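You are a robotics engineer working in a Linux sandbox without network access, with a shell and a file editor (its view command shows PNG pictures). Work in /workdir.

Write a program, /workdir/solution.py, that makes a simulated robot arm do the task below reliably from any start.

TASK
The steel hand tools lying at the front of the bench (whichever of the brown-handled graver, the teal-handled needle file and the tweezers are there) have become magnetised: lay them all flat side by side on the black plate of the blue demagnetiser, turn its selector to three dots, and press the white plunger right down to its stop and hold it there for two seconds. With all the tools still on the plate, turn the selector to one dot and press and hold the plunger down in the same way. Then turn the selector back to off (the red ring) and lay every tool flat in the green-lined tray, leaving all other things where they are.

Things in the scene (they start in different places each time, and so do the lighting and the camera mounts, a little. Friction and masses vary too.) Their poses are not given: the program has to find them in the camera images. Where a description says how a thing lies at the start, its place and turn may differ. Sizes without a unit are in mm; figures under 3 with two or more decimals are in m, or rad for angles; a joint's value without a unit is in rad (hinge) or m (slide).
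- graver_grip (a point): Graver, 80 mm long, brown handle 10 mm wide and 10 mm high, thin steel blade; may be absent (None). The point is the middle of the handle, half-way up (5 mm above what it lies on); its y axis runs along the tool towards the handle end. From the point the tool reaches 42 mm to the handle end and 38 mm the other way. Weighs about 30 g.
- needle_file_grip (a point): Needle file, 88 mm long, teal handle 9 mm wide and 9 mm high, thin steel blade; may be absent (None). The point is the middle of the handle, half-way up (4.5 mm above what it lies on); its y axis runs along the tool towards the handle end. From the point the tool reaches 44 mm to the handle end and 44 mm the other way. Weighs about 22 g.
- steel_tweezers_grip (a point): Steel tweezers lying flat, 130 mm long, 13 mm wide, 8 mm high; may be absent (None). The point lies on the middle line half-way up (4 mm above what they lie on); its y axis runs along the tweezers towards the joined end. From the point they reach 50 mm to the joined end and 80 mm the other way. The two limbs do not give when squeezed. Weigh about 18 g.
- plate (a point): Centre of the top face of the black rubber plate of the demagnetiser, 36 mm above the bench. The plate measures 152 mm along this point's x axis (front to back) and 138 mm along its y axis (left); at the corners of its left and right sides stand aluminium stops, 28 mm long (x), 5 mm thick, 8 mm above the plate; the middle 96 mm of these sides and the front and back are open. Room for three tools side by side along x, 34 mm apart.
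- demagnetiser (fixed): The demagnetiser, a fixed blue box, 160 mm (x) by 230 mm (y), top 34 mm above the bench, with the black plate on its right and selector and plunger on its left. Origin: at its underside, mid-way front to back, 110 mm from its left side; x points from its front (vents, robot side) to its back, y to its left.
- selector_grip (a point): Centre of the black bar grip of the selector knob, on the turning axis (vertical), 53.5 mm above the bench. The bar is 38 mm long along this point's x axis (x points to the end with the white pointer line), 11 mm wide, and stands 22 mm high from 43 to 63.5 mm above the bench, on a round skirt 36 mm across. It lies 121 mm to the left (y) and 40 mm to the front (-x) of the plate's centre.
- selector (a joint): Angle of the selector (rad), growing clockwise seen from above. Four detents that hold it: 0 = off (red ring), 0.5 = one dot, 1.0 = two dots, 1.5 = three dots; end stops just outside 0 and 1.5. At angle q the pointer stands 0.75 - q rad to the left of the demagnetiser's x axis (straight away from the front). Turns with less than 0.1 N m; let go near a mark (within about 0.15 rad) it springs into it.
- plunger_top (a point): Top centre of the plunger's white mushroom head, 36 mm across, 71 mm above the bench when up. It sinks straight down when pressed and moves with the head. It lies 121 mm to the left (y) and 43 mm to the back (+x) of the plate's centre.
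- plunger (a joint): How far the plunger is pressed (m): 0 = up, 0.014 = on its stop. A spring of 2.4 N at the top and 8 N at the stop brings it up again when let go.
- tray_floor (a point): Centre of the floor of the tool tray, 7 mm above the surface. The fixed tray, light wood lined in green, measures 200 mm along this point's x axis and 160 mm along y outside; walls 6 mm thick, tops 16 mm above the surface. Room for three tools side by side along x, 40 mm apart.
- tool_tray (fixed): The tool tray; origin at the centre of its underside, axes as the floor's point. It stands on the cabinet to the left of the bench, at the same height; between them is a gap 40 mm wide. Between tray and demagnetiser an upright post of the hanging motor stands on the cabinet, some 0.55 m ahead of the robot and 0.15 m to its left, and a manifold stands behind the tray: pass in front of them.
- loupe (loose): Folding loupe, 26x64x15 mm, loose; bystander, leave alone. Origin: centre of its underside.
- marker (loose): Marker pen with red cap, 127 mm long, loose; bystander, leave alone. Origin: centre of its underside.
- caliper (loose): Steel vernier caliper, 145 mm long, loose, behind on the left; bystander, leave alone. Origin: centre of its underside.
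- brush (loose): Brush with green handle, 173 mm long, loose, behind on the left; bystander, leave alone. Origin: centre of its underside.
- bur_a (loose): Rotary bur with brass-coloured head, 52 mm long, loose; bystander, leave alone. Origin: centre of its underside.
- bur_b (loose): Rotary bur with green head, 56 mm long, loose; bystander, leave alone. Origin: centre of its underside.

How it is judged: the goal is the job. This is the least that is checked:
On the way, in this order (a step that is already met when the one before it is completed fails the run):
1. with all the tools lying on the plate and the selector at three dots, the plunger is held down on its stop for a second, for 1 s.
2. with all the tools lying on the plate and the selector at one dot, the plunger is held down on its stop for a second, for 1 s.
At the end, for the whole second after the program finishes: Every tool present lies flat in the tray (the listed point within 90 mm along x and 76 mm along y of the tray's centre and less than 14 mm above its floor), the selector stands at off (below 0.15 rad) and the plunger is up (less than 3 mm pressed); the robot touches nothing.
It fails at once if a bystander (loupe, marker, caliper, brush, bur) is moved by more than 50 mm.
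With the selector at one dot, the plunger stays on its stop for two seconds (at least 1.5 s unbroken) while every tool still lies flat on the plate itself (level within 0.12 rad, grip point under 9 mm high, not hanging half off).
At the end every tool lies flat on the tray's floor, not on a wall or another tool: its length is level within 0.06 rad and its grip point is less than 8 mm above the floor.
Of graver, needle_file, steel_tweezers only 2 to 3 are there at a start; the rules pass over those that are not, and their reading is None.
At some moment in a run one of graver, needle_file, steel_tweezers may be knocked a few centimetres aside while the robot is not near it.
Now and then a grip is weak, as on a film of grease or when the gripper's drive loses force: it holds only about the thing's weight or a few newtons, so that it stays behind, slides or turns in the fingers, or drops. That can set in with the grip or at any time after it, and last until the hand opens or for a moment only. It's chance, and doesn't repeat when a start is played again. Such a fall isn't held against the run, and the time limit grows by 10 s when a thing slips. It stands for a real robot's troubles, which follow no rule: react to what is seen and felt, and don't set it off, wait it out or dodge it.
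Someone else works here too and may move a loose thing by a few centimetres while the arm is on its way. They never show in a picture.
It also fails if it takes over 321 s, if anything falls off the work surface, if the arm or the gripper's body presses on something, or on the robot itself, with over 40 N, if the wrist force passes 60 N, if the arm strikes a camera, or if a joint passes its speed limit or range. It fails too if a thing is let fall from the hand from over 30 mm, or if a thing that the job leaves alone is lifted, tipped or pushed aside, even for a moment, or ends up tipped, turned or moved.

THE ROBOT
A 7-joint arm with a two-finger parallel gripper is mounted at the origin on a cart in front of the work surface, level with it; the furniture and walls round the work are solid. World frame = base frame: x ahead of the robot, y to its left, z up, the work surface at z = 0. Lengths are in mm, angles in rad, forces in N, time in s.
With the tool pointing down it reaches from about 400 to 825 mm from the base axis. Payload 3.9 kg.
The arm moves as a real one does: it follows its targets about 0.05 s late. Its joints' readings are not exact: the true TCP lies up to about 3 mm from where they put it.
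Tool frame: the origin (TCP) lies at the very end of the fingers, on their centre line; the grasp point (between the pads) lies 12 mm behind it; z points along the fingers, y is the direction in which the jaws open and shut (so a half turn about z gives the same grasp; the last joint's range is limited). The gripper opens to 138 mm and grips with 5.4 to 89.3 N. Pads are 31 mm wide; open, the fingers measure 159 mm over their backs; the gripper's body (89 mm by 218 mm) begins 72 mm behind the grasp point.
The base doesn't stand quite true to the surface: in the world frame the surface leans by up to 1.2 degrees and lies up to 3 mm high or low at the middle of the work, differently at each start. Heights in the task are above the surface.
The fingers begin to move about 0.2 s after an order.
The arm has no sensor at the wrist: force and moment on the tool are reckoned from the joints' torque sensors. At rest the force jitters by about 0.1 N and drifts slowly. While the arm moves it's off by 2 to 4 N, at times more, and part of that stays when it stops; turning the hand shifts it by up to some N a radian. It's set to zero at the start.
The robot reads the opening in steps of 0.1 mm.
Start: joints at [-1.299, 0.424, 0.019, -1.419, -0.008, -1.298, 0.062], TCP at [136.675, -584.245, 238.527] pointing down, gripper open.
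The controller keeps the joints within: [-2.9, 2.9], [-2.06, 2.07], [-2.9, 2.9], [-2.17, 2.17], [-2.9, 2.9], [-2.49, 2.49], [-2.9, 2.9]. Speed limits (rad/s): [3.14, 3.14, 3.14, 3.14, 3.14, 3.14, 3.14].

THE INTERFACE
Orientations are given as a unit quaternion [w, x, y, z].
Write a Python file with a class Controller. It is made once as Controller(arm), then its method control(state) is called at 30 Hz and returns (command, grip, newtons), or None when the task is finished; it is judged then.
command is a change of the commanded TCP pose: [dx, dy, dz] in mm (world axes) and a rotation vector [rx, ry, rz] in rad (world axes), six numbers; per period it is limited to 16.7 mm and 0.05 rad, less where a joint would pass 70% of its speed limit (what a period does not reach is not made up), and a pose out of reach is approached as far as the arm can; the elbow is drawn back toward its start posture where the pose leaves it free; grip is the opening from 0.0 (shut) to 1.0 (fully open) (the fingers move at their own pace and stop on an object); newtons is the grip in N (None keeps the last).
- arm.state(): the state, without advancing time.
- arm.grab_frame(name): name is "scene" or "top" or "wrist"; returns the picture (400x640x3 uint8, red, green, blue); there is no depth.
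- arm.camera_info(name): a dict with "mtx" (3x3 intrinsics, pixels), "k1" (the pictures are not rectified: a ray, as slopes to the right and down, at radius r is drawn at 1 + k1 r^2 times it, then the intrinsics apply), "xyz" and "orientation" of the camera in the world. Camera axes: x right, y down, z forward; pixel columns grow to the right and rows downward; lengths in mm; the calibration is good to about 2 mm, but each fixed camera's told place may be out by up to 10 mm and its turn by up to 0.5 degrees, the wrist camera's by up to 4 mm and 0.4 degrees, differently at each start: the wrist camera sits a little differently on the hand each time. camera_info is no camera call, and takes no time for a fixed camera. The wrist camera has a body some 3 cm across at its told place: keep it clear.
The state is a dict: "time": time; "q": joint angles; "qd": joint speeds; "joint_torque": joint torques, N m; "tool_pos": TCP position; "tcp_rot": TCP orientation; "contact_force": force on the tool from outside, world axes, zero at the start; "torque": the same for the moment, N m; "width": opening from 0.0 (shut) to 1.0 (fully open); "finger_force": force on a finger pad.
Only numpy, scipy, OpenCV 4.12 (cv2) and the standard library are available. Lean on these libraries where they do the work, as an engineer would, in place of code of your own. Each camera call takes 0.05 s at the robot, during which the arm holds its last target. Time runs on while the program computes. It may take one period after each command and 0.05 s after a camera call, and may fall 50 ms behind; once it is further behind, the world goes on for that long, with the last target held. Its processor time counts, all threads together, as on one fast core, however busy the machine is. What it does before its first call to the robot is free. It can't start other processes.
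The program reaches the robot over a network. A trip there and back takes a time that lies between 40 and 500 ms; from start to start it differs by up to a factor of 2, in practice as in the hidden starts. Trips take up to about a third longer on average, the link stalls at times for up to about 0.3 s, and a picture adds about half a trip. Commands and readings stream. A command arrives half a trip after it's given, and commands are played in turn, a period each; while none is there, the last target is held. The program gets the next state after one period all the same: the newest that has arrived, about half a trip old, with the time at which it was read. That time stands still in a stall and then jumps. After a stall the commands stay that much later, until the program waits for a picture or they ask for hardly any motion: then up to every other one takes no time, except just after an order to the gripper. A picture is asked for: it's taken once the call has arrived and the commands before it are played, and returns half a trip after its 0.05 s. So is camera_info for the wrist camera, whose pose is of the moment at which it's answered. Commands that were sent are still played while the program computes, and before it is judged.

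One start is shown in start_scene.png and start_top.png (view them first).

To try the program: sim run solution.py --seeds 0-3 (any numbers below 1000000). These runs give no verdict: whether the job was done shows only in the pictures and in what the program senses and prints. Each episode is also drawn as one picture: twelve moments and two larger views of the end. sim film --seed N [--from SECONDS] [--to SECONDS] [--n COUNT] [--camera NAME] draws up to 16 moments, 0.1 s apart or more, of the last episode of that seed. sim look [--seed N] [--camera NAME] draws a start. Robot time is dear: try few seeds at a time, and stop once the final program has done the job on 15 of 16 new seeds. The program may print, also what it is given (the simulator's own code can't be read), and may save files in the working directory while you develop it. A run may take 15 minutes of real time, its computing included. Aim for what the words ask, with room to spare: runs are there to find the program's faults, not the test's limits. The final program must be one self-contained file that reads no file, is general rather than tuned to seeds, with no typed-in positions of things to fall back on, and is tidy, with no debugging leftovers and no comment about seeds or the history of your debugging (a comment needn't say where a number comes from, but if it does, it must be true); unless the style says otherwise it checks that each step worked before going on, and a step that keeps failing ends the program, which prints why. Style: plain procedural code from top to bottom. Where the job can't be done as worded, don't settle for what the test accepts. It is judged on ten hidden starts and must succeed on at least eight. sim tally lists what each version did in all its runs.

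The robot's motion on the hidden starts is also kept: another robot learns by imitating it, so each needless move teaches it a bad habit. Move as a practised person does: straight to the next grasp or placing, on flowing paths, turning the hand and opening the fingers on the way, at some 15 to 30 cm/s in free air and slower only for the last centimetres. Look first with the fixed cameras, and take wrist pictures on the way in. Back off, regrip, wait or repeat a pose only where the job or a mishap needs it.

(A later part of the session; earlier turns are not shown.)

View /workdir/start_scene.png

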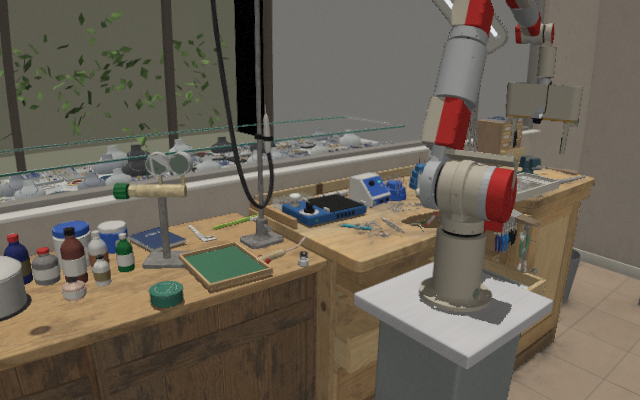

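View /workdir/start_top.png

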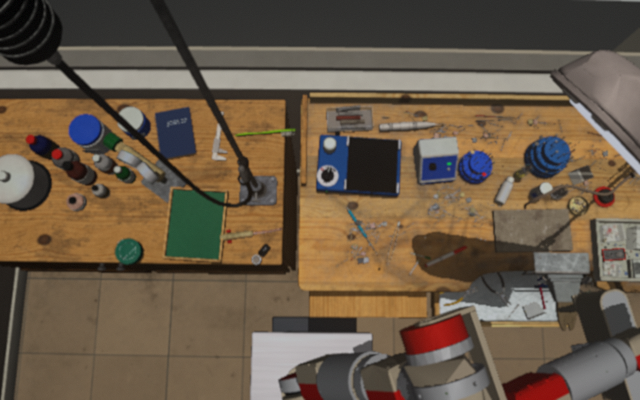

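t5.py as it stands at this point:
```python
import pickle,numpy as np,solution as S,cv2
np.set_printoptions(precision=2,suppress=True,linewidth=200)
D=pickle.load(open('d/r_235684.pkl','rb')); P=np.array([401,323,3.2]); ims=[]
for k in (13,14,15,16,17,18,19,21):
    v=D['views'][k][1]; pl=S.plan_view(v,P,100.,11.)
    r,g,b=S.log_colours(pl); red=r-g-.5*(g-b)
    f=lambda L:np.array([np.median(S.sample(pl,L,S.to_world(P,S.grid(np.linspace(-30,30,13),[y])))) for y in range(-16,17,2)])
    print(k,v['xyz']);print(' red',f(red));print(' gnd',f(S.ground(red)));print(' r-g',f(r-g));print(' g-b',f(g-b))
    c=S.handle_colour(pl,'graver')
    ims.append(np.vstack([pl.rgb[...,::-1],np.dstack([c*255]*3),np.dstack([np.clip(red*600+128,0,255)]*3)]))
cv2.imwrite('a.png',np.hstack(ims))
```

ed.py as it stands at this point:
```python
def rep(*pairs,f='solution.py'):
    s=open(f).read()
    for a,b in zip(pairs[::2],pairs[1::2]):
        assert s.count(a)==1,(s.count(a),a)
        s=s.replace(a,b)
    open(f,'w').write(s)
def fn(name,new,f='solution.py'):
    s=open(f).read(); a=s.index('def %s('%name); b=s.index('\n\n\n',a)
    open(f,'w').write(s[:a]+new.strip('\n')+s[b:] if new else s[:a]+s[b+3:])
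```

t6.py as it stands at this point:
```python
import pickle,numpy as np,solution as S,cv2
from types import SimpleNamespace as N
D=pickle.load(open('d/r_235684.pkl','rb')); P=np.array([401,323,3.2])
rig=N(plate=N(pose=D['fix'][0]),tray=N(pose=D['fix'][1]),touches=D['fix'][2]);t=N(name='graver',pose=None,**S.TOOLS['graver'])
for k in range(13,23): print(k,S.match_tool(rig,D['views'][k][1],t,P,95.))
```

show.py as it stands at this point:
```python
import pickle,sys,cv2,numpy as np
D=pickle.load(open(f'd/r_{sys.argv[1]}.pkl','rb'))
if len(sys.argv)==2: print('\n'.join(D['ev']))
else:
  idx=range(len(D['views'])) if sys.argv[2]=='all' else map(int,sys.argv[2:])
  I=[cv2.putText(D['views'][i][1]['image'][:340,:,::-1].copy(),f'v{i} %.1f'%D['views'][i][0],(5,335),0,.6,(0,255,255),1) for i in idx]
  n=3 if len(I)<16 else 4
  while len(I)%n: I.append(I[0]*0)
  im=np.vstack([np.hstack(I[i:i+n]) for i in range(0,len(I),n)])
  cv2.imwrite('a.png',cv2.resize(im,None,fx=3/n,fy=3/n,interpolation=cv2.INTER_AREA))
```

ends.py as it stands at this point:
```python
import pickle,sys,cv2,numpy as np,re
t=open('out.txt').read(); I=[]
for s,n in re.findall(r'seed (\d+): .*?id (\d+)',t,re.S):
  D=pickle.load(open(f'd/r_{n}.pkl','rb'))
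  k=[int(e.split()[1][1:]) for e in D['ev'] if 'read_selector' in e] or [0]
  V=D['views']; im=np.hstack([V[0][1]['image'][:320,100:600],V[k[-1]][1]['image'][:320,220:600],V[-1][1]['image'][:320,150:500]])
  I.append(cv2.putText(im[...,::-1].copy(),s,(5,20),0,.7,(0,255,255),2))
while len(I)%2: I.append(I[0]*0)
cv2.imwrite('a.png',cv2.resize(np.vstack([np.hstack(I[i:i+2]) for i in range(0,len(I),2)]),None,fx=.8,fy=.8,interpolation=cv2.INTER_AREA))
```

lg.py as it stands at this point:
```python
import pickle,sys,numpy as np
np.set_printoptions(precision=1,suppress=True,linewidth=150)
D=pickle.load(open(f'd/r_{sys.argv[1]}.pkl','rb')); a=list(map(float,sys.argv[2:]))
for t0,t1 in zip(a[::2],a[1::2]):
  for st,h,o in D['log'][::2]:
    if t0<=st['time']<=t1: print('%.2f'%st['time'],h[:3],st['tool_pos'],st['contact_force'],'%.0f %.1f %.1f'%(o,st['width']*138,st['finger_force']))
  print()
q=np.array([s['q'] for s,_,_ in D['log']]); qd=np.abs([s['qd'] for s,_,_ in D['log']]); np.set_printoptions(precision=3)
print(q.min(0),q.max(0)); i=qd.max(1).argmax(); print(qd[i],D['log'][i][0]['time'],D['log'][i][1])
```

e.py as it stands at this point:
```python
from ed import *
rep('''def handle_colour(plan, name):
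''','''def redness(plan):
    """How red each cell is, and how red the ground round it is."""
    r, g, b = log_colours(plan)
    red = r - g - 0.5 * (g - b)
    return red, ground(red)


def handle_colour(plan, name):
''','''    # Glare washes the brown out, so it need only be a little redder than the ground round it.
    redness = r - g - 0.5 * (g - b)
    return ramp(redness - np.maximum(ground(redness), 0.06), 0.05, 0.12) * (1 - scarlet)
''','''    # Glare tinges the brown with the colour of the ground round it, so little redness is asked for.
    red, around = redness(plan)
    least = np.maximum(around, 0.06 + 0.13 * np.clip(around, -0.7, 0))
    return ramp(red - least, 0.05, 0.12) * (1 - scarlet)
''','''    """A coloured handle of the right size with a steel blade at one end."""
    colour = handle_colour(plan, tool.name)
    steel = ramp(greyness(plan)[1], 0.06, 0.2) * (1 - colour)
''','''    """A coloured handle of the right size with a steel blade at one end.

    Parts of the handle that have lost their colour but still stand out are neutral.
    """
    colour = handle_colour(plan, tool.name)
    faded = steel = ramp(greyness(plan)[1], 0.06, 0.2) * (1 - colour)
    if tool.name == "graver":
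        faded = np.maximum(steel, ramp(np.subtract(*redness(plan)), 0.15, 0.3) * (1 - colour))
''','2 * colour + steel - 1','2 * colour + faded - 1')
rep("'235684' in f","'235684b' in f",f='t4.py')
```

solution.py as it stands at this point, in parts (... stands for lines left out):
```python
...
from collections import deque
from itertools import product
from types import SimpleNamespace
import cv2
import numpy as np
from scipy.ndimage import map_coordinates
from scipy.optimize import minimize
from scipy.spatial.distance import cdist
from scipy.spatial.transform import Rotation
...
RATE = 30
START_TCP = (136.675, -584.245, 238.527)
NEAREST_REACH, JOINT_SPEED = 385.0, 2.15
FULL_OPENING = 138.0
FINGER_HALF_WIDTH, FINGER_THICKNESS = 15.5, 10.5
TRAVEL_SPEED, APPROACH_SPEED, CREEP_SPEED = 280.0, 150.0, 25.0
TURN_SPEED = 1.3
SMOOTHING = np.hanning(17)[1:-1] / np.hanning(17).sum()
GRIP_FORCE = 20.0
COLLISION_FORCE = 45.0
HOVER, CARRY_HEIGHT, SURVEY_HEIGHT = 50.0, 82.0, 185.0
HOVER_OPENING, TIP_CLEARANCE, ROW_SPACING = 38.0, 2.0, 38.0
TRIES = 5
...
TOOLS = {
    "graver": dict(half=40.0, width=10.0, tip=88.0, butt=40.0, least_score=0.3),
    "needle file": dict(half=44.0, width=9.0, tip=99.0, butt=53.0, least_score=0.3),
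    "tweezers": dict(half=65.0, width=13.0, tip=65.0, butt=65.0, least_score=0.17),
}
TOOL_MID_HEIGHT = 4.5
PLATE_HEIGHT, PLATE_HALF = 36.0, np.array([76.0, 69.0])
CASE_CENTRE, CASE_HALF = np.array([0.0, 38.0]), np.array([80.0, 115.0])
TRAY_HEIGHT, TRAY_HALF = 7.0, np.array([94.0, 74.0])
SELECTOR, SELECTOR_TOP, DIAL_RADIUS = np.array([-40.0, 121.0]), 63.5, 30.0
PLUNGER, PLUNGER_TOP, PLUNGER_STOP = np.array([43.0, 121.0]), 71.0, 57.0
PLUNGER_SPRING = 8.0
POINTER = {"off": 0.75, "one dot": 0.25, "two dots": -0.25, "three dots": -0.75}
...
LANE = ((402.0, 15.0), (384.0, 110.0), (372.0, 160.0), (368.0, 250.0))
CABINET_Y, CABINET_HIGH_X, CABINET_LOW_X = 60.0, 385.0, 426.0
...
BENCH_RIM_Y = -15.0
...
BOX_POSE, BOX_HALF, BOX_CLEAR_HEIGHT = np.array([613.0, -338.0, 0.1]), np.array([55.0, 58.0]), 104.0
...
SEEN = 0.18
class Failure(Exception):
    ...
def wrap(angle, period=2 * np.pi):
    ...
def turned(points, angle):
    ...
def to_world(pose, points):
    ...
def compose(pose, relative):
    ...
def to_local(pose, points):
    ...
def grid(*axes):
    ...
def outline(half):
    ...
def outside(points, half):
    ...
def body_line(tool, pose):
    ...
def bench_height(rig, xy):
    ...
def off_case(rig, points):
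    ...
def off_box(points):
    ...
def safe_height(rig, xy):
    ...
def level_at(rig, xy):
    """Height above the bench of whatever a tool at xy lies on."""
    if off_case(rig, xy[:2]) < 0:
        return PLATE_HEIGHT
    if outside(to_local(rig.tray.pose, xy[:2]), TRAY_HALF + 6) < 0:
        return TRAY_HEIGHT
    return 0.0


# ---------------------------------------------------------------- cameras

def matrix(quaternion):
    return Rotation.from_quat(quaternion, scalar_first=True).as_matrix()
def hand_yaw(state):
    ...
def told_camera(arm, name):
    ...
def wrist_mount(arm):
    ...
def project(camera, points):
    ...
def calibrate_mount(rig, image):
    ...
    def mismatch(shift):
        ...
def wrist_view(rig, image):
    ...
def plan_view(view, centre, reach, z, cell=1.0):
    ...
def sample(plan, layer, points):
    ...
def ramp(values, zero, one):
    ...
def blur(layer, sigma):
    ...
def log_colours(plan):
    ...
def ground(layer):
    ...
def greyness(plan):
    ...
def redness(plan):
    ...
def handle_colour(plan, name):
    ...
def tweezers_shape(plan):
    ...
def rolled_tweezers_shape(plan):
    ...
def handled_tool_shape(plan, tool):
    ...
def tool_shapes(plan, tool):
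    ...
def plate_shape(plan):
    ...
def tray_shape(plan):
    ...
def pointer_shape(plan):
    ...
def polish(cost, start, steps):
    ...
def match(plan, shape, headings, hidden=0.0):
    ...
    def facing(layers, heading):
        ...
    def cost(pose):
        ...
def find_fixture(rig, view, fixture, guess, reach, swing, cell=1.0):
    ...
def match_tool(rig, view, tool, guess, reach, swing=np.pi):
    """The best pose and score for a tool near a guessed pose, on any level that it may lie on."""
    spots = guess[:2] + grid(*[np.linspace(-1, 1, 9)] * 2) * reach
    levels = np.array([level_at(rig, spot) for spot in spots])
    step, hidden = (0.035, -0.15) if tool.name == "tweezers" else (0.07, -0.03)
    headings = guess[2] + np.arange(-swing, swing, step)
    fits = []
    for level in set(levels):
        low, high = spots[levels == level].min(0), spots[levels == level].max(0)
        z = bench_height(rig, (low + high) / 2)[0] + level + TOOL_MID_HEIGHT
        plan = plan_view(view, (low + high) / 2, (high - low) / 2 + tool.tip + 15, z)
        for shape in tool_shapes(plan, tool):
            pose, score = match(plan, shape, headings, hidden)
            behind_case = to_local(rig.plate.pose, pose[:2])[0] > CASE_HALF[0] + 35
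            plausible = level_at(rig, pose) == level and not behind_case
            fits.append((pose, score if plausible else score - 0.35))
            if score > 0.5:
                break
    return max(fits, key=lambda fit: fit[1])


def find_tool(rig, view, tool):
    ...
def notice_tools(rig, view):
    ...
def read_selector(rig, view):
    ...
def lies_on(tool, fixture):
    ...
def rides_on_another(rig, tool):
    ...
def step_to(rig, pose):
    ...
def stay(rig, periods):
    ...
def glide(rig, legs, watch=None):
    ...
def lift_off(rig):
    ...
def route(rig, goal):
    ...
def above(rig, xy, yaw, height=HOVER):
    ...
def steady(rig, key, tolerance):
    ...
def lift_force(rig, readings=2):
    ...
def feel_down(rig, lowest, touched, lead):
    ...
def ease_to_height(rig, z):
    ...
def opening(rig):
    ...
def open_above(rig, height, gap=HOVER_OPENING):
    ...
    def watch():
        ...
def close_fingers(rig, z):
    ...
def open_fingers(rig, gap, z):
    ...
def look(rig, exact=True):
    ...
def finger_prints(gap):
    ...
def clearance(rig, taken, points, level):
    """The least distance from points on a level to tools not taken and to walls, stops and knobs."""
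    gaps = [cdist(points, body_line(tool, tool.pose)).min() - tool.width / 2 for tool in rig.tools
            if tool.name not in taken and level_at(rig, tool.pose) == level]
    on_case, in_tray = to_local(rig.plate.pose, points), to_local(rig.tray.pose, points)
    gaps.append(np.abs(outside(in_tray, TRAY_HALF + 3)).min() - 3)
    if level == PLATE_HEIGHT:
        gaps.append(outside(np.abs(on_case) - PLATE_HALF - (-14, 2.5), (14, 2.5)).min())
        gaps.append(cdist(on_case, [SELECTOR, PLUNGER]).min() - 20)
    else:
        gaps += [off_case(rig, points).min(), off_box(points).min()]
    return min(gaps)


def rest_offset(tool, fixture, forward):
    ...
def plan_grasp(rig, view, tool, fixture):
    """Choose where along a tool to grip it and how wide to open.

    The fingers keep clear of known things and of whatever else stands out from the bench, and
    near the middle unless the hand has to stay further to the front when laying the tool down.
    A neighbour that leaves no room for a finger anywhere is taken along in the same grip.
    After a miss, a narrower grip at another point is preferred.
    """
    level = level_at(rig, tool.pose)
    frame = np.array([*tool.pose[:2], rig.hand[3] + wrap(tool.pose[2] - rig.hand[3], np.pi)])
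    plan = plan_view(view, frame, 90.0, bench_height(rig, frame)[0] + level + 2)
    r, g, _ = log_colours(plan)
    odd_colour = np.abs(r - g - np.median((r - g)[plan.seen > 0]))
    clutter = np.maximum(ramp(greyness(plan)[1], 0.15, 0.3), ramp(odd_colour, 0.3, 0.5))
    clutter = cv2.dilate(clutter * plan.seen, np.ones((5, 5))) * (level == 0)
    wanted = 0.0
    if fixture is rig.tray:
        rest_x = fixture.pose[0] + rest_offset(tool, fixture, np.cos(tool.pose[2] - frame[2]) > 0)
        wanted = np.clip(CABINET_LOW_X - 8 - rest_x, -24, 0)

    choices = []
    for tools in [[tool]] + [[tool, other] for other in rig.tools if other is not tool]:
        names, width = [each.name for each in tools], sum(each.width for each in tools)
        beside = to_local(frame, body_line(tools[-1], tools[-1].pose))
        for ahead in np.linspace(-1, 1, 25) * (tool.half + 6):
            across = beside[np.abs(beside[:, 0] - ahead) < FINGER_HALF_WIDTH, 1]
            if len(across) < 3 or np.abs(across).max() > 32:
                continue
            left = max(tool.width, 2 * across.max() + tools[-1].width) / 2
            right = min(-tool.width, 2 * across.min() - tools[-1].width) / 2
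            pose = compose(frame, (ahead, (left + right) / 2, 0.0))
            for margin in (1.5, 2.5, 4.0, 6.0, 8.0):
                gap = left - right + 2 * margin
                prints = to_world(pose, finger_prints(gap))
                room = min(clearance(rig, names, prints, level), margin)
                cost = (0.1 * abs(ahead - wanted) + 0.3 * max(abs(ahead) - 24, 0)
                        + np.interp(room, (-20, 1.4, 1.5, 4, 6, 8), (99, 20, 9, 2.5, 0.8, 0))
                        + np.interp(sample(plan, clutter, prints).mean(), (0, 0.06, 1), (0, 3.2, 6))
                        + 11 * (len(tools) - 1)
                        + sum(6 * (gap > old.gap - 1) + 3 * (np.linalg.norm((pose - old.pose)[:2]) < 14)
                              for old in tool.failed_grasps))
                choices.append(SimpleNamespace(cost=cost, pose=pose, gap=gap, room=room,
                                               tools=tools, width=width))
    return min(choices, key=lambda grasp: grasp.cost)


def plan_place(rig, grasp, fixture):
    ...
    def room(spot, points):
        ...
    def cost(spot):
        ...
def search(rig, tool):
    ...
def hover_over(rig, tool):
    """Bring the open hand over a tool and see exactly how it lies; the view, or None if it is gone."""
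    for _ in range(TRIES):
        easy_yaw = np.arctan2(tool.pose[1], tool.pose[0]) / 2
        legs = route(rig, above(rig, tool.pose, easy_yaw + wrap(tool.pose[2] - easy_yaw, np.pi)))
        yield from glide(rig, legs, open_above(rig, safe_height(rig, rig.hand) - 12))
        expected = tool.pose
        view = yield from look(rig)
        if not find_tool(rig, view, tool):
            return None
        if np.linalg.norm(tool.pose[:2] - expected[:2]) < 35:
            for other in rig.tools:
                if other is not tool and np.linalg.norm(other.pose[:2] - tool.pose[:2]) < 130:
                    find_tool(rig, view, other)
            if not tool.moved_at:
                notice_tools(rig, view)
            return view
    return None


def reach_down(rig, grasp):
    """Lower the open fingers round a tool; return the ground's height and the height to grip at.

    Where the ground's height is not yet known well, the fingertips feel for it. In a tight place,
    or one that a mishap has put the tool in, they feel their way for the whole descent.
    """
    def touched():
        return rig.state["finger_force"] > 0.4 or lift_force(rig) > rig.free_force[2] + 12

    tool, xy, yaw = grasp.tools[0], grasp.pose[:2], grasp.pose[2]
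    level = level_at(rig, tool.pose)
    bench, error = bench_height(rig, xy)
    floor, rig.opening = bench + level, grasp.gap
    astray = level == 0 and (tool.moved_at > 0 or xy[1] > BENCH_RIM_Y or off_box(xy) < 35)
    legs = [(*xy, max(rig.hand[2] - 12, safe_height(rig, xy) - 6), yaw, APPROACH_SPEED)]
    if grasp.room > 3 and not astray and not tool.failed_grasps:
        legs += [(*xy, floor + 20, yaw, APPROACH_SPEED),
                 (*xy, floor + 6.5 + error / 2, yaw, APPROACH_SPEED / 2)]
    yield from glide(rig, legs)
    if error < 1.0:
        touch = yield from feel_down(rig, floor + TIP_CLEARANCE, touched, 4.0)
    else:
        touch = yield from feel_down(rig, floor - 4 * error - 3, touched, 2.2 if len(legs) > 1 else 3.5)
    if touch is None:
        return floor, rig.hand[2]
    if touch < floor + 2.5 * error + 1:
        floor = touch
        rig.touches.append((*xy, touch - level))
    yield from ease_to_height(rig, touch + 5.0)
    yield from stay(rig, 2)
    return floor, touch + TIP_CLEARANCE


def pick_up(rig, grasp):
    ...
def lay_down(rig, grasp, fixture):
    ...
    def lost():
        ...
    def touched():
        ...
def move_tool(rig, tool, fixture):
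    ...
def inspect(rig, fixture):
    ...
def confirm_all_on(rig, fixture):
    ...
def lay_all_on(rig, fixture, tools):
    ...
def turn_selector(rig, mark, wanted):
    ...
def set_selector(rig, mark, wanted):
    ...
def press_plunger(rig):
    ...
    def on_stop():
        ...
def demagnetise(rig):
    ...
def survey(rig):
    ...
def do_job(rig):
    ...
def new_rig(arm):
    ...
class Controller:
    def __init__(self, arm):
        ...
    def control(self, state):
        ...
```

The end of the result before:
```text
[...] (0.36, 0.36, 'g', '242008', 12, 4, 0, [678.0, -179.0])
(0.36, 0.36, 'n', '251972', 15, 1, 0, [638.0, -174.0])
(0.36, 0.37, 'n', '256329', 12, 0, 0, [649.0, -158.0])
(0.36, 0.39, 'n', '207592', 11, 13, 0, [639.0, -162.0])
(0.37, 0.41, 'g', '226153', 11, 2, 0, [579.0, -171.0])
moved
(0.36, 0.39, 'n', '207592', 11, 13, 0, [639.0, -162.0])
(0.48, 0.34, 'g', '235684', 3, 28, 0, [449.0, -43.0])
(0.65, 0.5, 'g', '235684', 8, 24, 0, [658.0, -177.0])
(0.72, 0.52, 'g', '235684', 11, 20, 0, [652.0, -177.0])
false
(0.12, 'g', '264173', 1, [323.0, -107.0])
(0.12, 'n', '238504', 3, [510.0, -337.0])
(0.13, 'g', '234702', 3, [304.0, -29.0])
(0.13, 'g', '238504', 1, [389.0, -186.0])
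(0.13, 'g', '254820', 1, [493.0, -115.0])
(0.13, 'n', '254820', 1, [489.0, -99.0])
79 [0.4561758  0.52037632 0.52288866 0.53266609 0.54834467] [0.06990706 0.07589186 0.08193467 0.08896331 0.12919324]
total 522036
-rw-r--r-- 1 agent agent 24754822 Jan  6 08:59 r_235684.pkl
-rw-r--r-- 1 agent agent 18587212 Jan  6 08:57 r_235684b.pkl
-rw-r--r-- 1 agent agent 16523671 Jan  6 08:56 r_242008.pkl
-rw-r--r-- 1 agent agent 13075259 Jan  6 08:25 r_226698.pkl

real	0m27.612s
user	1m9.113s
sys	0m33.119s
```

```bash
cd /workdir && cat > t5.py <<'E'
import pickle,numpy as np,solution as S,cv2
np.set_printoptions(precision=2,suppress=True,linewidth=200)
A=pickle.load(open('d/r_235684.pkl','rb'));B=pickle.load(open('d/r_235684b.pkl','rb')); ims=[]
for D,k,P in ((A,14,[401,324.5,3.2]),(A,16,[402,323.4,3.2]),(B,3,[449,-43,0]),(B,8,[658,-177,3.1]),(B,11,[652,-177,3.1])):
    P=np.array(P,float);v=D['views'][k][1]; pl=S.plan_view(v,P,100.,11. if D is A else 4 if k==3 else 42)
    r,g,b=S.log_colours(pl); red,gr=S.redness(pl)
    f=lambda L:S.sample(pl,L,S.to_world(P,S.grid(np.linspace(-40,40,17),[0])))
    print(k,v['xyz']);print(' red',f(red));print(' gnd',f(gr));print(' r-g',f(r-g))
    c=S.handle_colour(pl,'graver')
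    ims.append(np.vstack([pl.rgb[...,::-1],np.dstack([c*255]*3),np.dstack([np.clip((red-gr)*600,0,255)]*3)]))
cv2.imwrite('a.png',cv2.resize(np.hstack(ims).astype(np.uint8),None,fx=1.5,fy=1.5))
E
python3 t5.py
```

View /workdir/a.png

```text
14 [456.31 338.89 250.34]
 red [ 0.19  0.38  0.38  0.37  0.36  0.35  0.34  0.34 -0.03 -0.04 -0.03 -0.02 -0.01  0.03  0.08  0.1  -0.01]
 gnd [-0.73 -0.72 -0.72 -0.72 -0.72 -0.7  -0.7  -0.68 -0.56 -0.56 -0.56 -0.56 -0.55 -0.49 -0.29 -0.23 -0.22]
 r-g [0.33 0.52 0.51 0.49 0.49 0.48 0.47 0.46 0.1  0.09 0.1  0.1  0.11 0.14 0.18 0.21 0.07]
16 [443.61 297.29 310.43]
 red [-0.17  0.1   0.07  0.08  0.09  0.1   0.12  0.15  0.15  0.16  0.17 -0.15 -0.16 -0.14 -0.1  -0.07 -0.11]
 gnd [-0.67 -0.67 -0.67 -0.67 -0.67 -0.67 -0.67 -0.67 -0.67 -0.67 -0.66 -0.51 -0.5  -0.48 -0.48 -0.47 -0.47]
 r-g [ 0.    0.25  0.23  0.23  0.24  0.25  0.27  0.29  0.3   0.3   0.31 -0.01 -0.02  0.    0.03  0.06  0.  ]
3 [529.84 -61.68 232.42]
 red [0.11 0.14 0.23 0.29 0.34 0.32 0.31 0.28 0.26 0.23 0.19 0.15 0.12 0.12 0.11 0.02 0.01]
 gnd [ 0.08  0.07  0.07  0.07  0.07  0.07  0.07  0.07  0.07  0.07  0.06  0.05  0.04  0.04  0.03 -0.01 -0.02]
 r-g [0.33 0.34 0.4  0.44 0.46 0.45 0.44 0.43 0.42 0.39 0.37 0.34 0.32 0.31 0.3  0.23 0.21]
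8 [ 734.6  -208.48  266.86]
 red [0.22 0.24 0.2  0.18 0.22 0.25 0.31 0.34 0.38 0.4  0.39 0.42 0.42 0.42 0.42 0.43 0.2 ]
 gnd [0.07 0.09 0.09 0.09 0.09 0.1  0.1  0.1  0.09 0.08 0.07 0.05 0.04 0.02 0.02 0.01 0.  ]
 r-g [0.36 0.38 0.34 0.32 0.36 0.39 0.42 0.46 0.48 0.49 0.49 0.51 0.5  0.51 0.5  0.51 0.26]
11 [ 724.93 -208.46  267.27]
 red [0.21 0.28 0.29 0.19 0.23 0.26 0.32 0.35 0.38 0.39 0.4  0.41 0.42 0.42 0.41 0.43 0.37]
 gnd [0.09 0.09 0.09 0.1  0.1  0.1  0.1  0.1  0.09 0.08 0.07 0.05 0.05 0.02 0.02 0.01 0.01]
 r-g [0.35 0.42 0.43 0.34 0.36 0.39 0.43 0.45 0.48 0.49 0.49 0.5  0.51 0.5  0.5  0.51 0.45]
```

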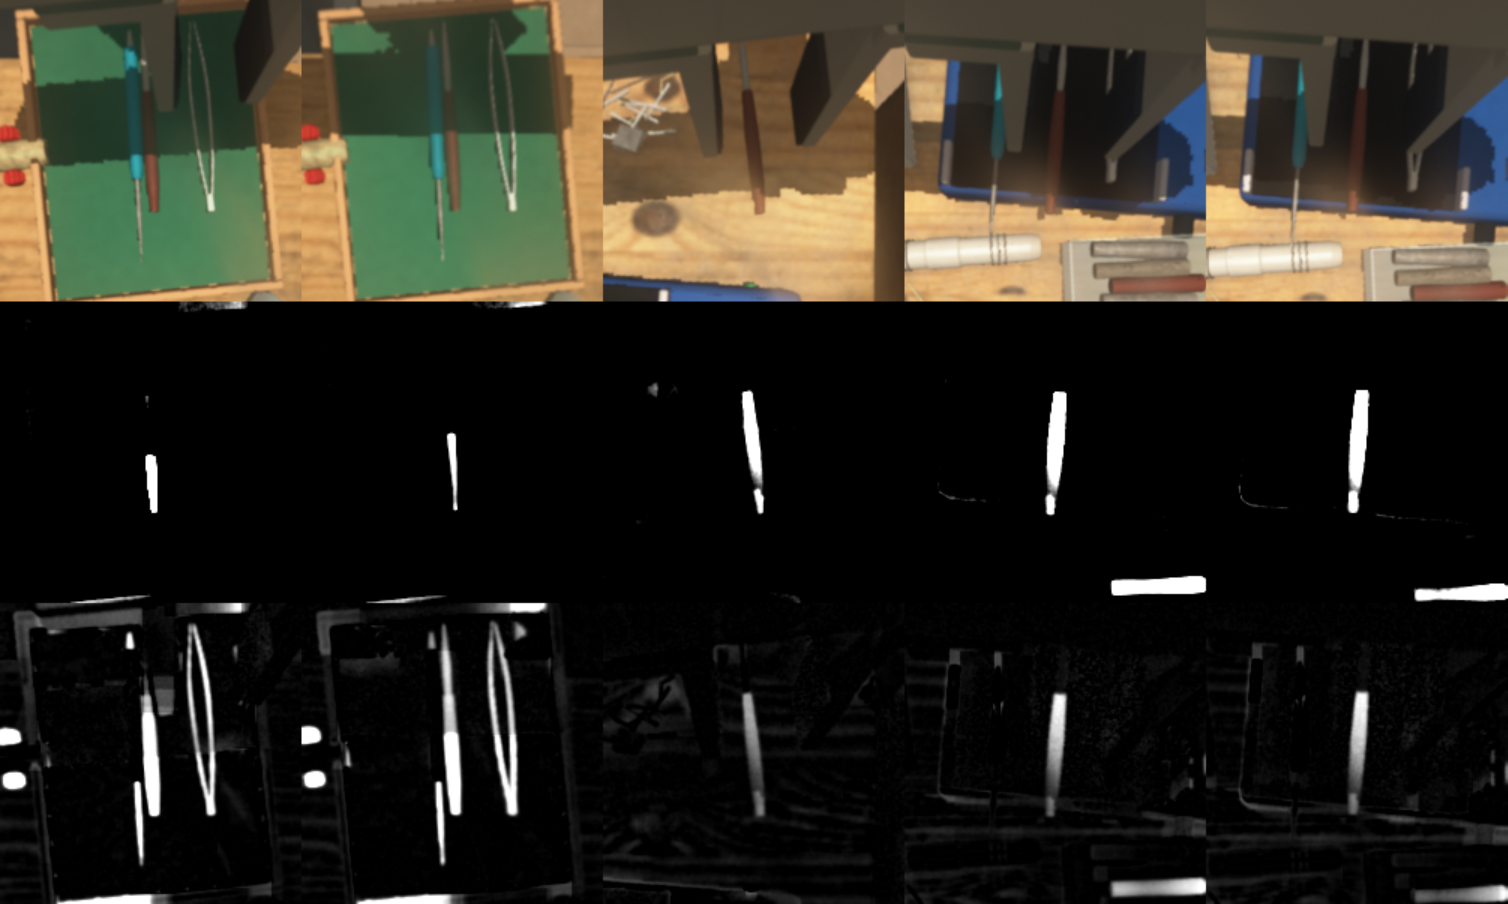

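```bash
cd /workdir && cat > e.py <<'E'
from ed import *
rep("still stand out are neutral.","still stand out do not count against it.",
"np.maximum(steel, ramp(np.subtract(*redness(plan)), 0.15, 0.3) * (1 - colour))","np.maximum(steel, 1.3 * ramp(np.subtract(*redness(plan)), 0.1, 0.3) * (1 - colour))",
'''        return TRAY_HEIGHT
    return 0.0
''','''        return TRAY_HEIGHT
    return 0.0


def level_of(rig, tool, pose):
    """Height of what a tool lies on; one that crosses the edge of the case rests on the case."""
    return PLATE_HEIGHT if off_case(rig, body_line(tool, pose)).min() < -8 else level_at(rig, pose)
''','"""Height above the bench of whatever a tool at xy lies on."""','"""Height above the bench of the surface at xy."""',
"plausible = level_at(rig, pose) == level","plausible = level_of(rig, tool, pose) == level",
"not in taken and level_at(rig, tool.pose) == level","not in taken and level_of(rig, tool, tool.pose) == level",
'''    level = level_at(rig, tool.pose)
    frame''','''    level = level_of(rig, tool, tool.pose)
    frame''',
'''    level = level_at(rig, tool.pose)
    bench,''','''    level = level_of(rig, tool, tool.pose)
    bench,''',
'''        legs = route(rig, above(rig, tool.pose, easy_yaw + wrap(tool.pose[2] - easy_yaw, np.pi)))
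''','''        yaw = easy_yaw + wrap(tool.pose[2] - easy_yaw, np.pi)
        height = HOVER + level_of(rig, tool, tool.pose) - level_at(rig, tool.pose)
        legs = route(rig, above(rig, tool.pose, yaw, height))
''',
'''            for margin in (1.5,''','''            overhang = max(off_case(rig, pose[:2]) + 10, 0) * (level == PLATE_HEIGHT)
            for margin in (1.5,''',
"+ 11 * (len(tools) - 1)\n","+ 11 * (len(tools) - 1) + 0.3 * overhang\n",
"    After a miss, a narrower","    A tool that hangs over the edge of the case is gripped where it rests on it.\n    After a miss, a narrower")
E
python3 e.py; python3 t6.py; cat > t7.py <<'E'
import pickle,glob,numpy as np,solution as S,cv2
from types import SimpleNamespace as N
F=[]
for f in glob.glob('d/r_*'):
    D=pickle.load(open(f,'rb'))
    if not any('done' in e and 'graver' not in e for e in D['ev']): continue
    rig=N(plate=N(pose=D['fix'][0]),tray=N(pose=D['fix'][1]),touches=D['fix'][2]);t=N(name='graver',pose=None,**S.TOOLS['graver'])
    for k,(_,v) in enumerate(D['views']):
        p,s=S.match_tool(rig,v,t,np.array([v['xyz'][0]-70,v['xyz'][1],0]),95.);F.append((round(float(s),2),f,k,p.round().tolist()))
print(len(F),*sorted(F)[-6:],sep='\n')
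D=pickle.load(open('d/r_242008.pkl','rb'));rig=N(plate=N(pose=D['fix'][0]),tray=N(pose=D['fix'][1]),touches=D['fix'][2]);print(D['fix'][0])
for k,(_,v) in list(enumerate(D['views']))[6:]:
    p,s=S.match_tool(rig,v,t,np.array([650,-160,0.]),95.);print(k,v['xyz'].round(),p.round(2),round(s,2),S.level_of(rig,t,p))
E
python3 t7.py; python3 show.py 242008 10 11 12 13
```

View /workdir/a.png

```text
13 (array([401.01762208, 322.51814546,   3.1980714 ]), np.float64(0.6263362169265747))
14 (array([400.90783304, 324.44193259,   3.19705487]), np.float64(0.38998186588287354))
15 (array([399.72981854, 323.84886505,   3.205768  ]), np.float64(0.6333274841308594))
16 (array([401.90954325, 323.59343467,   3.2021748 ]), np.float64(0.20145183801651))
17 (array([401.92266596, 323.32191122,   3.20281189]), np.float64(0.20016300678253174))
18 (array([401.27440837, 324.89411086,   3.19600055]), np.float64(0.8077155351638794))
19 (array([400.73315597, 323.53082575,   3.2019564 ]), np.float64(0.6196371912956238))
20 (array([403.08566598, 323.11390052,   3.20313212]), np.float64(0.20643317699432373))
21 (array([402.21186322, 322.70861021,   3.20368645]), np.float64(0.1807681769132614))
22 (array([402.7505966 , 323.98756602,   3.18672568]), np.float64(0.8284193873405457))
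15
(0.13, 'd/r_234702.pkl', 3, [304.0, -28.0, -1.0])
(0.14, 'd/r_234702.pkl', 6, [563.0, -136.0, -0.0])
(0.15, 'd/r_234702.pkl', 2, [529.0, -149.0, -0.0])
(0.15, 'd/r_234702.pkl', 4, [545.0, -136.0, -0.0])
(0.15, 'd/r_234702.pkl', 11, [502.0, -116.0, -0.0])
(0.15, 'd/r_234702.pkl', 13, [345.0, 357.0, 0.0])
[ 5.98252935e+02 -1.63123235e+02  2.12152684e-02]
6 [632. -66. 278.] [ 617.39 -143.15   -3.13] 0.95 36.0
7 [631. -67. 277.] [ 617.43 -143.32   -3.13] 0.95 36.0
8 [631. -68. 279.] [ 617.39 -144.48   -3.13] 0.95 36.0
9 [ 695. -206.  264.] [ 619.6  -140.19   -3.12] 0.35 36.0
10 [462. 302. 237.] [ 529.   -281.      2.95] -0.06 0.0
11 [ 695. -163.  265.] [ 689.14 -186.84    2.95] 0.91 36.0
12 [ 754. -230.  226.] [ 691.95 -188.21    2.91] 0.69 36.0
13 [461. 340. 239.] [ 529.   -281.      2.95] -0.06 0.0
14 [463. 338. 259.] [ 529.   -281.      2.95] -0.06 0.0
```

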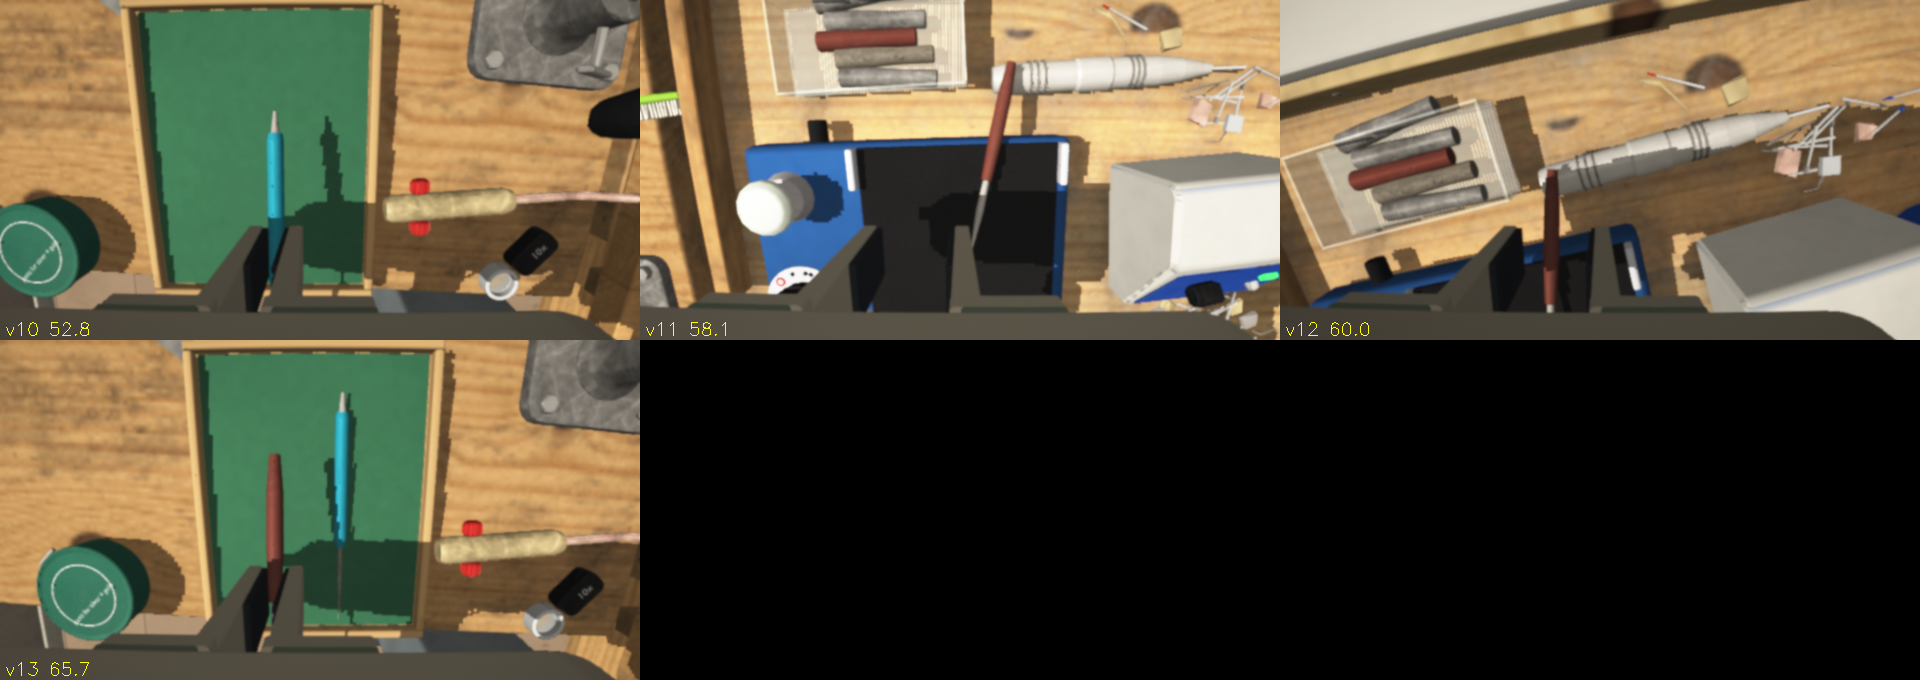

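```bash
cd /workdir && python3 t4.py | tail -9; awk 'length>105' solution.py; cat solution.py hooks.py > dev.py; (sim run dev.py --seeds 2000; sim run dev.py --seeds 3006) 2>&1 | tee out.txt; python3 ends.py
```

View /workdir/a.png

```text
(0.69, 0.68, 'g', '275094', 14, 11, 0, [374.0, 324.0])
false
(0.13, 'g', '234702', 3, [304.0, -29.0])
(0.13, 'g', '238504', 1, [389.0, -186.0])
(0.13, 'g', '254820', 1, [492.0, -116.0])
(0.13, 'n', '254820', 1, [489.0, -99.0])
(0.24, 'g', '232780', 5, [346.0, -385.0])
(0.24, 'g', '276902', 1, [324.0, -378.0])
79 [0.4561758  0.52037632 0.52288866 0.53266609 0.54834467] [0.06990706 0.07589186 0.08193467 0.08896331 0.12919324]
seed 2000: ran (98.39 s, 6.89 s of it while the program computed)
  peaks (forces smoothed over 0.04 s; joint_speed as a share of its limit): {'wrist_N': 33.7, 'joint_speed': 0.42}; upsets: ['graver was moved 18 mm at 2.2 s', 'needle_file knocked at 65.9 s']
  printed:
    86.4 the needle file does not lie properly on the tray
    88.1 the needle file is not where it was
    96.7 stopped: the needle file cannot be found
    id 235684
seed 2000 drawn, picture: /workdir/pics/film_81_2000.png
1 run
seed 3006: ran (70.92 s, 3.82 s of it while the program computed)
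  peaks (forces smoothed over 0.04 s; joint_speed as a share of its limit): {'wrist_N': 17.76, 'joint_speed': 0.37}; upsets: ['graver was moved 27 mm at 3.5 s', 'graver knocked at 52.8 s']
  printed:
    69.5 stopped: the hand ran into something
    id 242008
seed 3006 drawn, picture: /workdir/pics/film_82_3006.png
1 run
```

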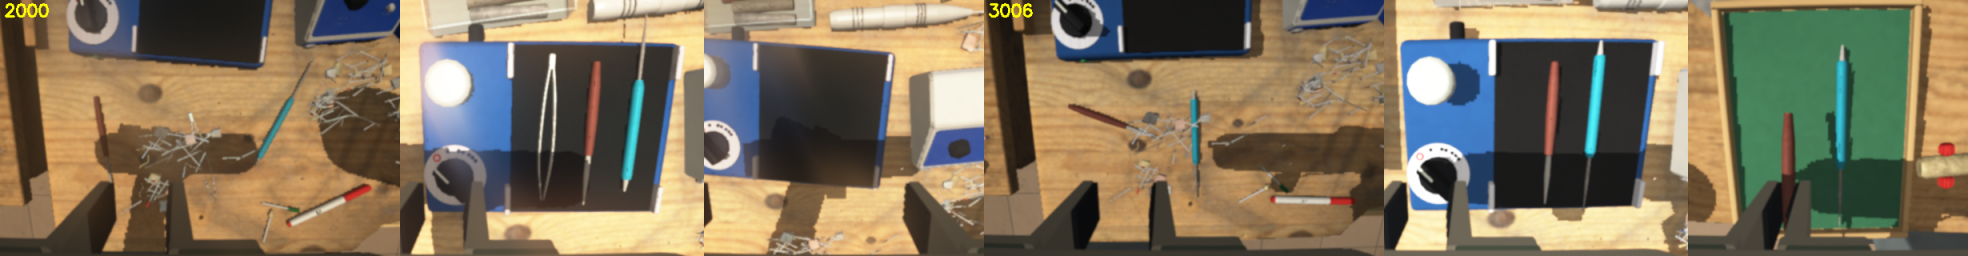

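```bash
cd /workdir && python3 show.py 235684 | tail -42; python3 show.py 242008 | tail -14; python3 lg.py 242008 67 70; python3 show.py 235684 9 11 13 14 15 16
```

View /workdir/a.png

```text
69.5 v13 feel_down None low 40.4 ff 0.0 F -2.1 [ 631.22 -174.63   40.42   -0.08] [2.42 0.33]
70.0 v13 close_fingers 9.5 [-0.19 -0.   -0.92] 19.998261630535126
70.0 v13 plan_place [399.42 321.93   0.1 ] 17.992676189611604
73.3 v14 look [385.   321.93  51.42   0.1 ] [-0.22  0.    0.19]
73.3 v14 match_tool needle file [353.53 320.83   0.1 ] -0.04 d [-21.78  39.32]
73.3 v14 match_tool needle file [374.74 321.66   0.12] 0.06 d [-0.57 40.15]
73.3 v14 plan_place [399.42 321.93   0.1 ] 17.992676189611604
74.5 v14 feel_down 11.7 low -9.1 ff 20.1 F 33.0 [399.42 321.93   5.44   0.1 ] [-5.58  0.63]
77.9 v15 look [ 616.08 -137.16   87.9    -0.1 ] [0.37 0.18 0.94]
77.9 v15 match_tool tweezers [ 616.56 -135.5     3.06] 0.81 d [0.47 1.66]
77.9 v15 plan_grasp [0. 0.] 29.000000000000043 1 0.0
79.1 v15 feel_down None low 39.9 ff 0.0 F -3.0 [ 616.56 -135.5    39.87   -0.09] [1.87 0.34]
79.6 v15 close_fingers 12.3 [-0.27  0.01 -0.95] 20.007532748968515
79.6 v15 plan_place [377.81 358.     0.1 ] 16.103885844920775
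83.0 v16 look [377.81 358.    50.89   0.1 ] [ 0.03 -0.48  0.12]
83.0 v16 match_tool graver [399.13 321.63   3.24] 0.64 d [-4.17 -0.91]
83.0 v16 match_tool needle file [348.89 240.65   0.07] -0.56 d [-26.42 -40.86]
83.0 v16 match_tool needle file [267.83 301.98   0.18] 0.07 d [-107.48   20.48]
83.0 v16 plan_place [377.81 358.     0.1 ] 16.605471188564664
84.4 v16 feel_down 3.0 low -10.1 ff 20.1 F 11.9 [377.81 358.    -0.08   0.1 ] [-6.11  0.76]
86.4 v17 look [377.81 358.    71.66   0.1 ] [-0.25 -0.08  0.56]
86.4 v17 match_tool tweezers [379.65 359.51   3.25] 0.44 d [1.03 0.71]
86.4 v17 match_tool tweezers [379.55 359.49   3.25] 0.45 d [0.93 0.69]
86.4 v17 match_tool graver [400.77 321.86   3.25] 0.63 d [1.63 0.23]
86.4 v17 match_tool needle file [338.96 232.56   0.26] -1.01 d [-36.35 -48.95]
86.4 v17 match_tool needle file [264.72 344.05   0.22] 0.11 d [-110.6    62.55]
86.4 v17 the needle file does not lie properly on the tray
88.1 v18 look [375.31 281.51  52.82   0.1 ] [-1.42  3.21  0.63]
88.1 v18 match_tool needle file [343.21 266.01  -0.06] -0.29 d [-32.11 -15.5 ]
88.1 v18 match_tool needle file [259.55 188.    -0.27] -0.02 d [-115.76  -93.51]
88.1 v18 the needle file is not where it was
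89.6 v19 look [368.   281.51 132.75   0.  ] [-0.5  -0.6  -0.34]
89.6 v19 match_tool needle file [286.7  115.73   0.63] -0.0 d [-126.3  -165.78]
91.3 v20 look [368.   322.13 132.     0.  ] [-0.07 -2.36  0.04]
91.3 v20 match_tool needle file [286.48 480.92   0.15] -0.02 d [-126.52  158.8 ]
92.9 v21 look [368.   160.   128.18   0.  ] [0.18 0.36 0.03]
92.9 v21 match_tool needle file [288.26 350.22   0.09] 0.08 d [-124.74  190.22]
95.0 v22 look [ 421.71 -117.72  133.82    0.  ] [-0.32  0.28 -0.03]
95.0 v22 match_tool needle file [ 328.37 -259.8    -1.64] 0.02 d [-138.34 -142.09]
96.7 v23 look [ 565.04 -173.05  169.13    0.  ] [ 0.49 -0.06 -1.14]
96.7 v23 match_tool needle file [ 485.4  -326.97   -1.87] 0.12 d [-124.64 -153.92]
96.7 v23 stopped: the needle file cannot be found
60.1 v11 match_tool graver [ 595.04 -164.49    2.83] -0.08 d [-26.1 -24.2]
60.1 v11 match_tool graver [ 688.21 -186.42    2.97] 0.9 d [ 67.07 -46.13]
62.1 v12 look [ 688.21 -186.42   85.43   -0.18] [ 0.48 -0.36 -1.16]
62.1 v12 match_tool graver [ 667.49 -178.41    2.9 ] 0.4 d [-20.72   8.01]
62.1 v12 match_tool graver [ 686.5  -186.54    2.92] 0.74 d [-1.71 -0.12]
62.1 v12 plan_grasp [19.17  0.  ] 26.00000000000005 1 0.8
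63.5 v12 feel_down None low 37.5 ff 0.0 F 1.5 [ 667.82 -182.25   37.46   -0.23] [-0.54  0.53]
64.0 v12 close_fingers 9.5 [ 0.33 -0.16 -0.72] 19.98462349176407
64.0 v12 plan_place [408.63 360.45   0.05] 17.562436743548208
67.6 v13 look [385.   360.45  58.15   0.05] [-0.24 -0.18  0.26]
67.6 v13 match_tool needle file [441.72 323.78   3.18] 0.97 d [ 0.95 -0.64]
67.6 v13 plan_place [408.63 360.45   0.05] 18.131159772020432
69.1 v13 feel_down 8.3 low -2.2 ff 25.6 F 13.4 [408.63 360.45   5.14   0.05] [1.15 0.58]
69.5 v13 stopped: the hand ran into something
67.03 [383.9 353.4  61.9] [381.3 331.4  75.2] [-0.8 -0.2  2.2] 0 9.5 20.0
67.08 [384.5 357.5  59.7] [382.4 340.6  71.8] [0.4 0.3 2. ] 0 9.5 20.0
67.14 [384.9 359.6  58.6] [383.5 348.   67.9] [-0.8  0.1  1.1] 0 9.5 20.0
67.22 [385.  360.4  58.2] [383.9 354.8  63.1] [-0.4 -1.9  1.7] 0 9.5 20.0
67.28 [385.  360.5  58.1] [383.6 358.   60.8] [-2.4 -2.3  1.7] 0 9.5 20.0
67.36 [385.  360.5  58.1] [383.3 360.6  59.3] [-1.8 -3.5  1.5] 0 9.5 20.0
67.42 [385.  360.5  58.1] [383.6 361.2  58.9] [-2.1 -2.9  1.3] 0 9.5 20.0
67.66 [385.3 360.5  57.8] [384.9 360.3  58.3] [-1.1 -2.8  1. ] 0 9.5 20.0
67.72 [386.4 360.5  56.6] [384.9 360.3  58.2] [-1.2 -2.8  1.1] 0 9.5 20.0
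67.78 [388.9 360.5  53.7] [385.  360.3  58.1] [-1.2 -3.1  0.9] 0 9.5 20.0
67.86 [392.9 360.5  49.1] [385.6 360.6  57.5] [-0.8 -2.8  1.8] 0 9.5 20.0
67.92 [397.9 360.5  43.1] [386.9 360.9  55.7] [-0.5 -2.   0.3] 0 9.5 20.0
67.99 [402.6 360.5  36.5] [389.3 361.2  52.1] [-1.4 -0.6  1.5] 0 9.5 20.0
68.07 [406.  360.5  30.3] [394.  361.1  45.8] [ 0.1 -1.   2.1] 0 9.5 20.0
68.12 [407.8 360.5  24.7] [398.9 360.9  40. ] [-0.7 -0.4  2. ] 0 9.5 20.0
68.20 [408.5 360.5  20. ] [405.1 361.   32.5] [-1.5 -1.2  1.7] 0 9.5 20.0
68.27 [408.6 360.5  16.4] [409.  359.5  26.6] [-0.3 -1.4  3.5] 0 9.5 20.0
68.33 [408.6 360.5  14. ] [411.9 357.2  21.6] [ 0.6 -0.9  1.5] 0 9.5 20.0
68.39 [408.6 360.5  12.8] [413.5 356.5  19.4] [ 1.7 -2.5  7.3] 0 9.5 20.0
68.46 [408.6 360.5  12.4] [412.9 357.6  16.7] [ 1.5 -2.2  5.3] 0 9.5 20.0
68.53 [408.6 360.5  12.3] [412.6 358.5  15.1] [ 1.  -2.   6.5] 0 9.5 20.0
68.59 [408.6 360.5  10.6] [412.5 360.   14.4] [ 1.5 -1.3  6.6] 0 9.5 20.0
68.66 [408.6 360.5   9.1] [412.4 360.9  14.2] [ 1.9 -2.6  6.9] 0 9.5 20.0
68.72 [408.6 360.5   9.1] [412.2 361.6  13.7] [ 1.9 -3.   7.4] 0 9.5 20.0
68.80 [408.6 360.5   8.3] [411.7 362.1  11.5] [ 1.8 -2.1  5.8] 0 9.5 20.0
68.87 [408.6 360.5   7.2] [411.5 362.1  10.4] [ 1.6 -2.7  6.1] 0 9.5 20.0
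68.93 [408.6 360.5   7. ] [411.4 362.2  10.2] [ 1.6 -2.3  6.7] 0 9.5 20.0
68.99 [408.6 360.5   5.6] [411.2 362.3   8.8] [ 0.3 -2.1  6.9] 0 9.5 20.0
69.07 [408.6 360.5   5.1] [411.1 362.6   8.3] [-0.7 -1.8 10.6] 0 9.5 22.5
69.12 [408.6 360.5   7.7] [411.1 362.7   8.3] [-0.7 -2.3 17.4] 29 9.5 25.9
69.20 [408.6 360.5  10.3] [411.1 362.7   8.3] [-0.2 -2.  20. ] 29 9.5 26.3
69.27 [408.6 360.5  10.3] [411.1 362.7   8.3] [ 0.3 -2.  20. ] 29 9.5 26.5
69.33 [408.6 360.5  10.3] [411.1 362.7   8.3] [ 0.5 -2.  17.4] 29 9.5 25.1
69.40 [408.6 360.5  10.3] [411.  362.9   8.3] [ 2.4  0.  14.9] 29 10.5 6.7
69.47 [408.6 360.5  10.3] [410.1 366.5   8.5] [8.6 6.8 2.1] 29 21.8 0.1
69.53 [408.6 360.5  10.4] [406.1 367.8   8.2] [ 3.4  2.1 47.2] 29 27.4 28.6

[-1.295  0.058 -0.27  -2.139 -0.153 -1.3   -1.226] [ 0.789  0.767  0.323 -1.239  0.2   -0.577  0.809]
[0.2   0.003 0.267 0.085 0.153 0.068 1.171] 24.5417 [555.881 -42.699  84.553   0.657]
```

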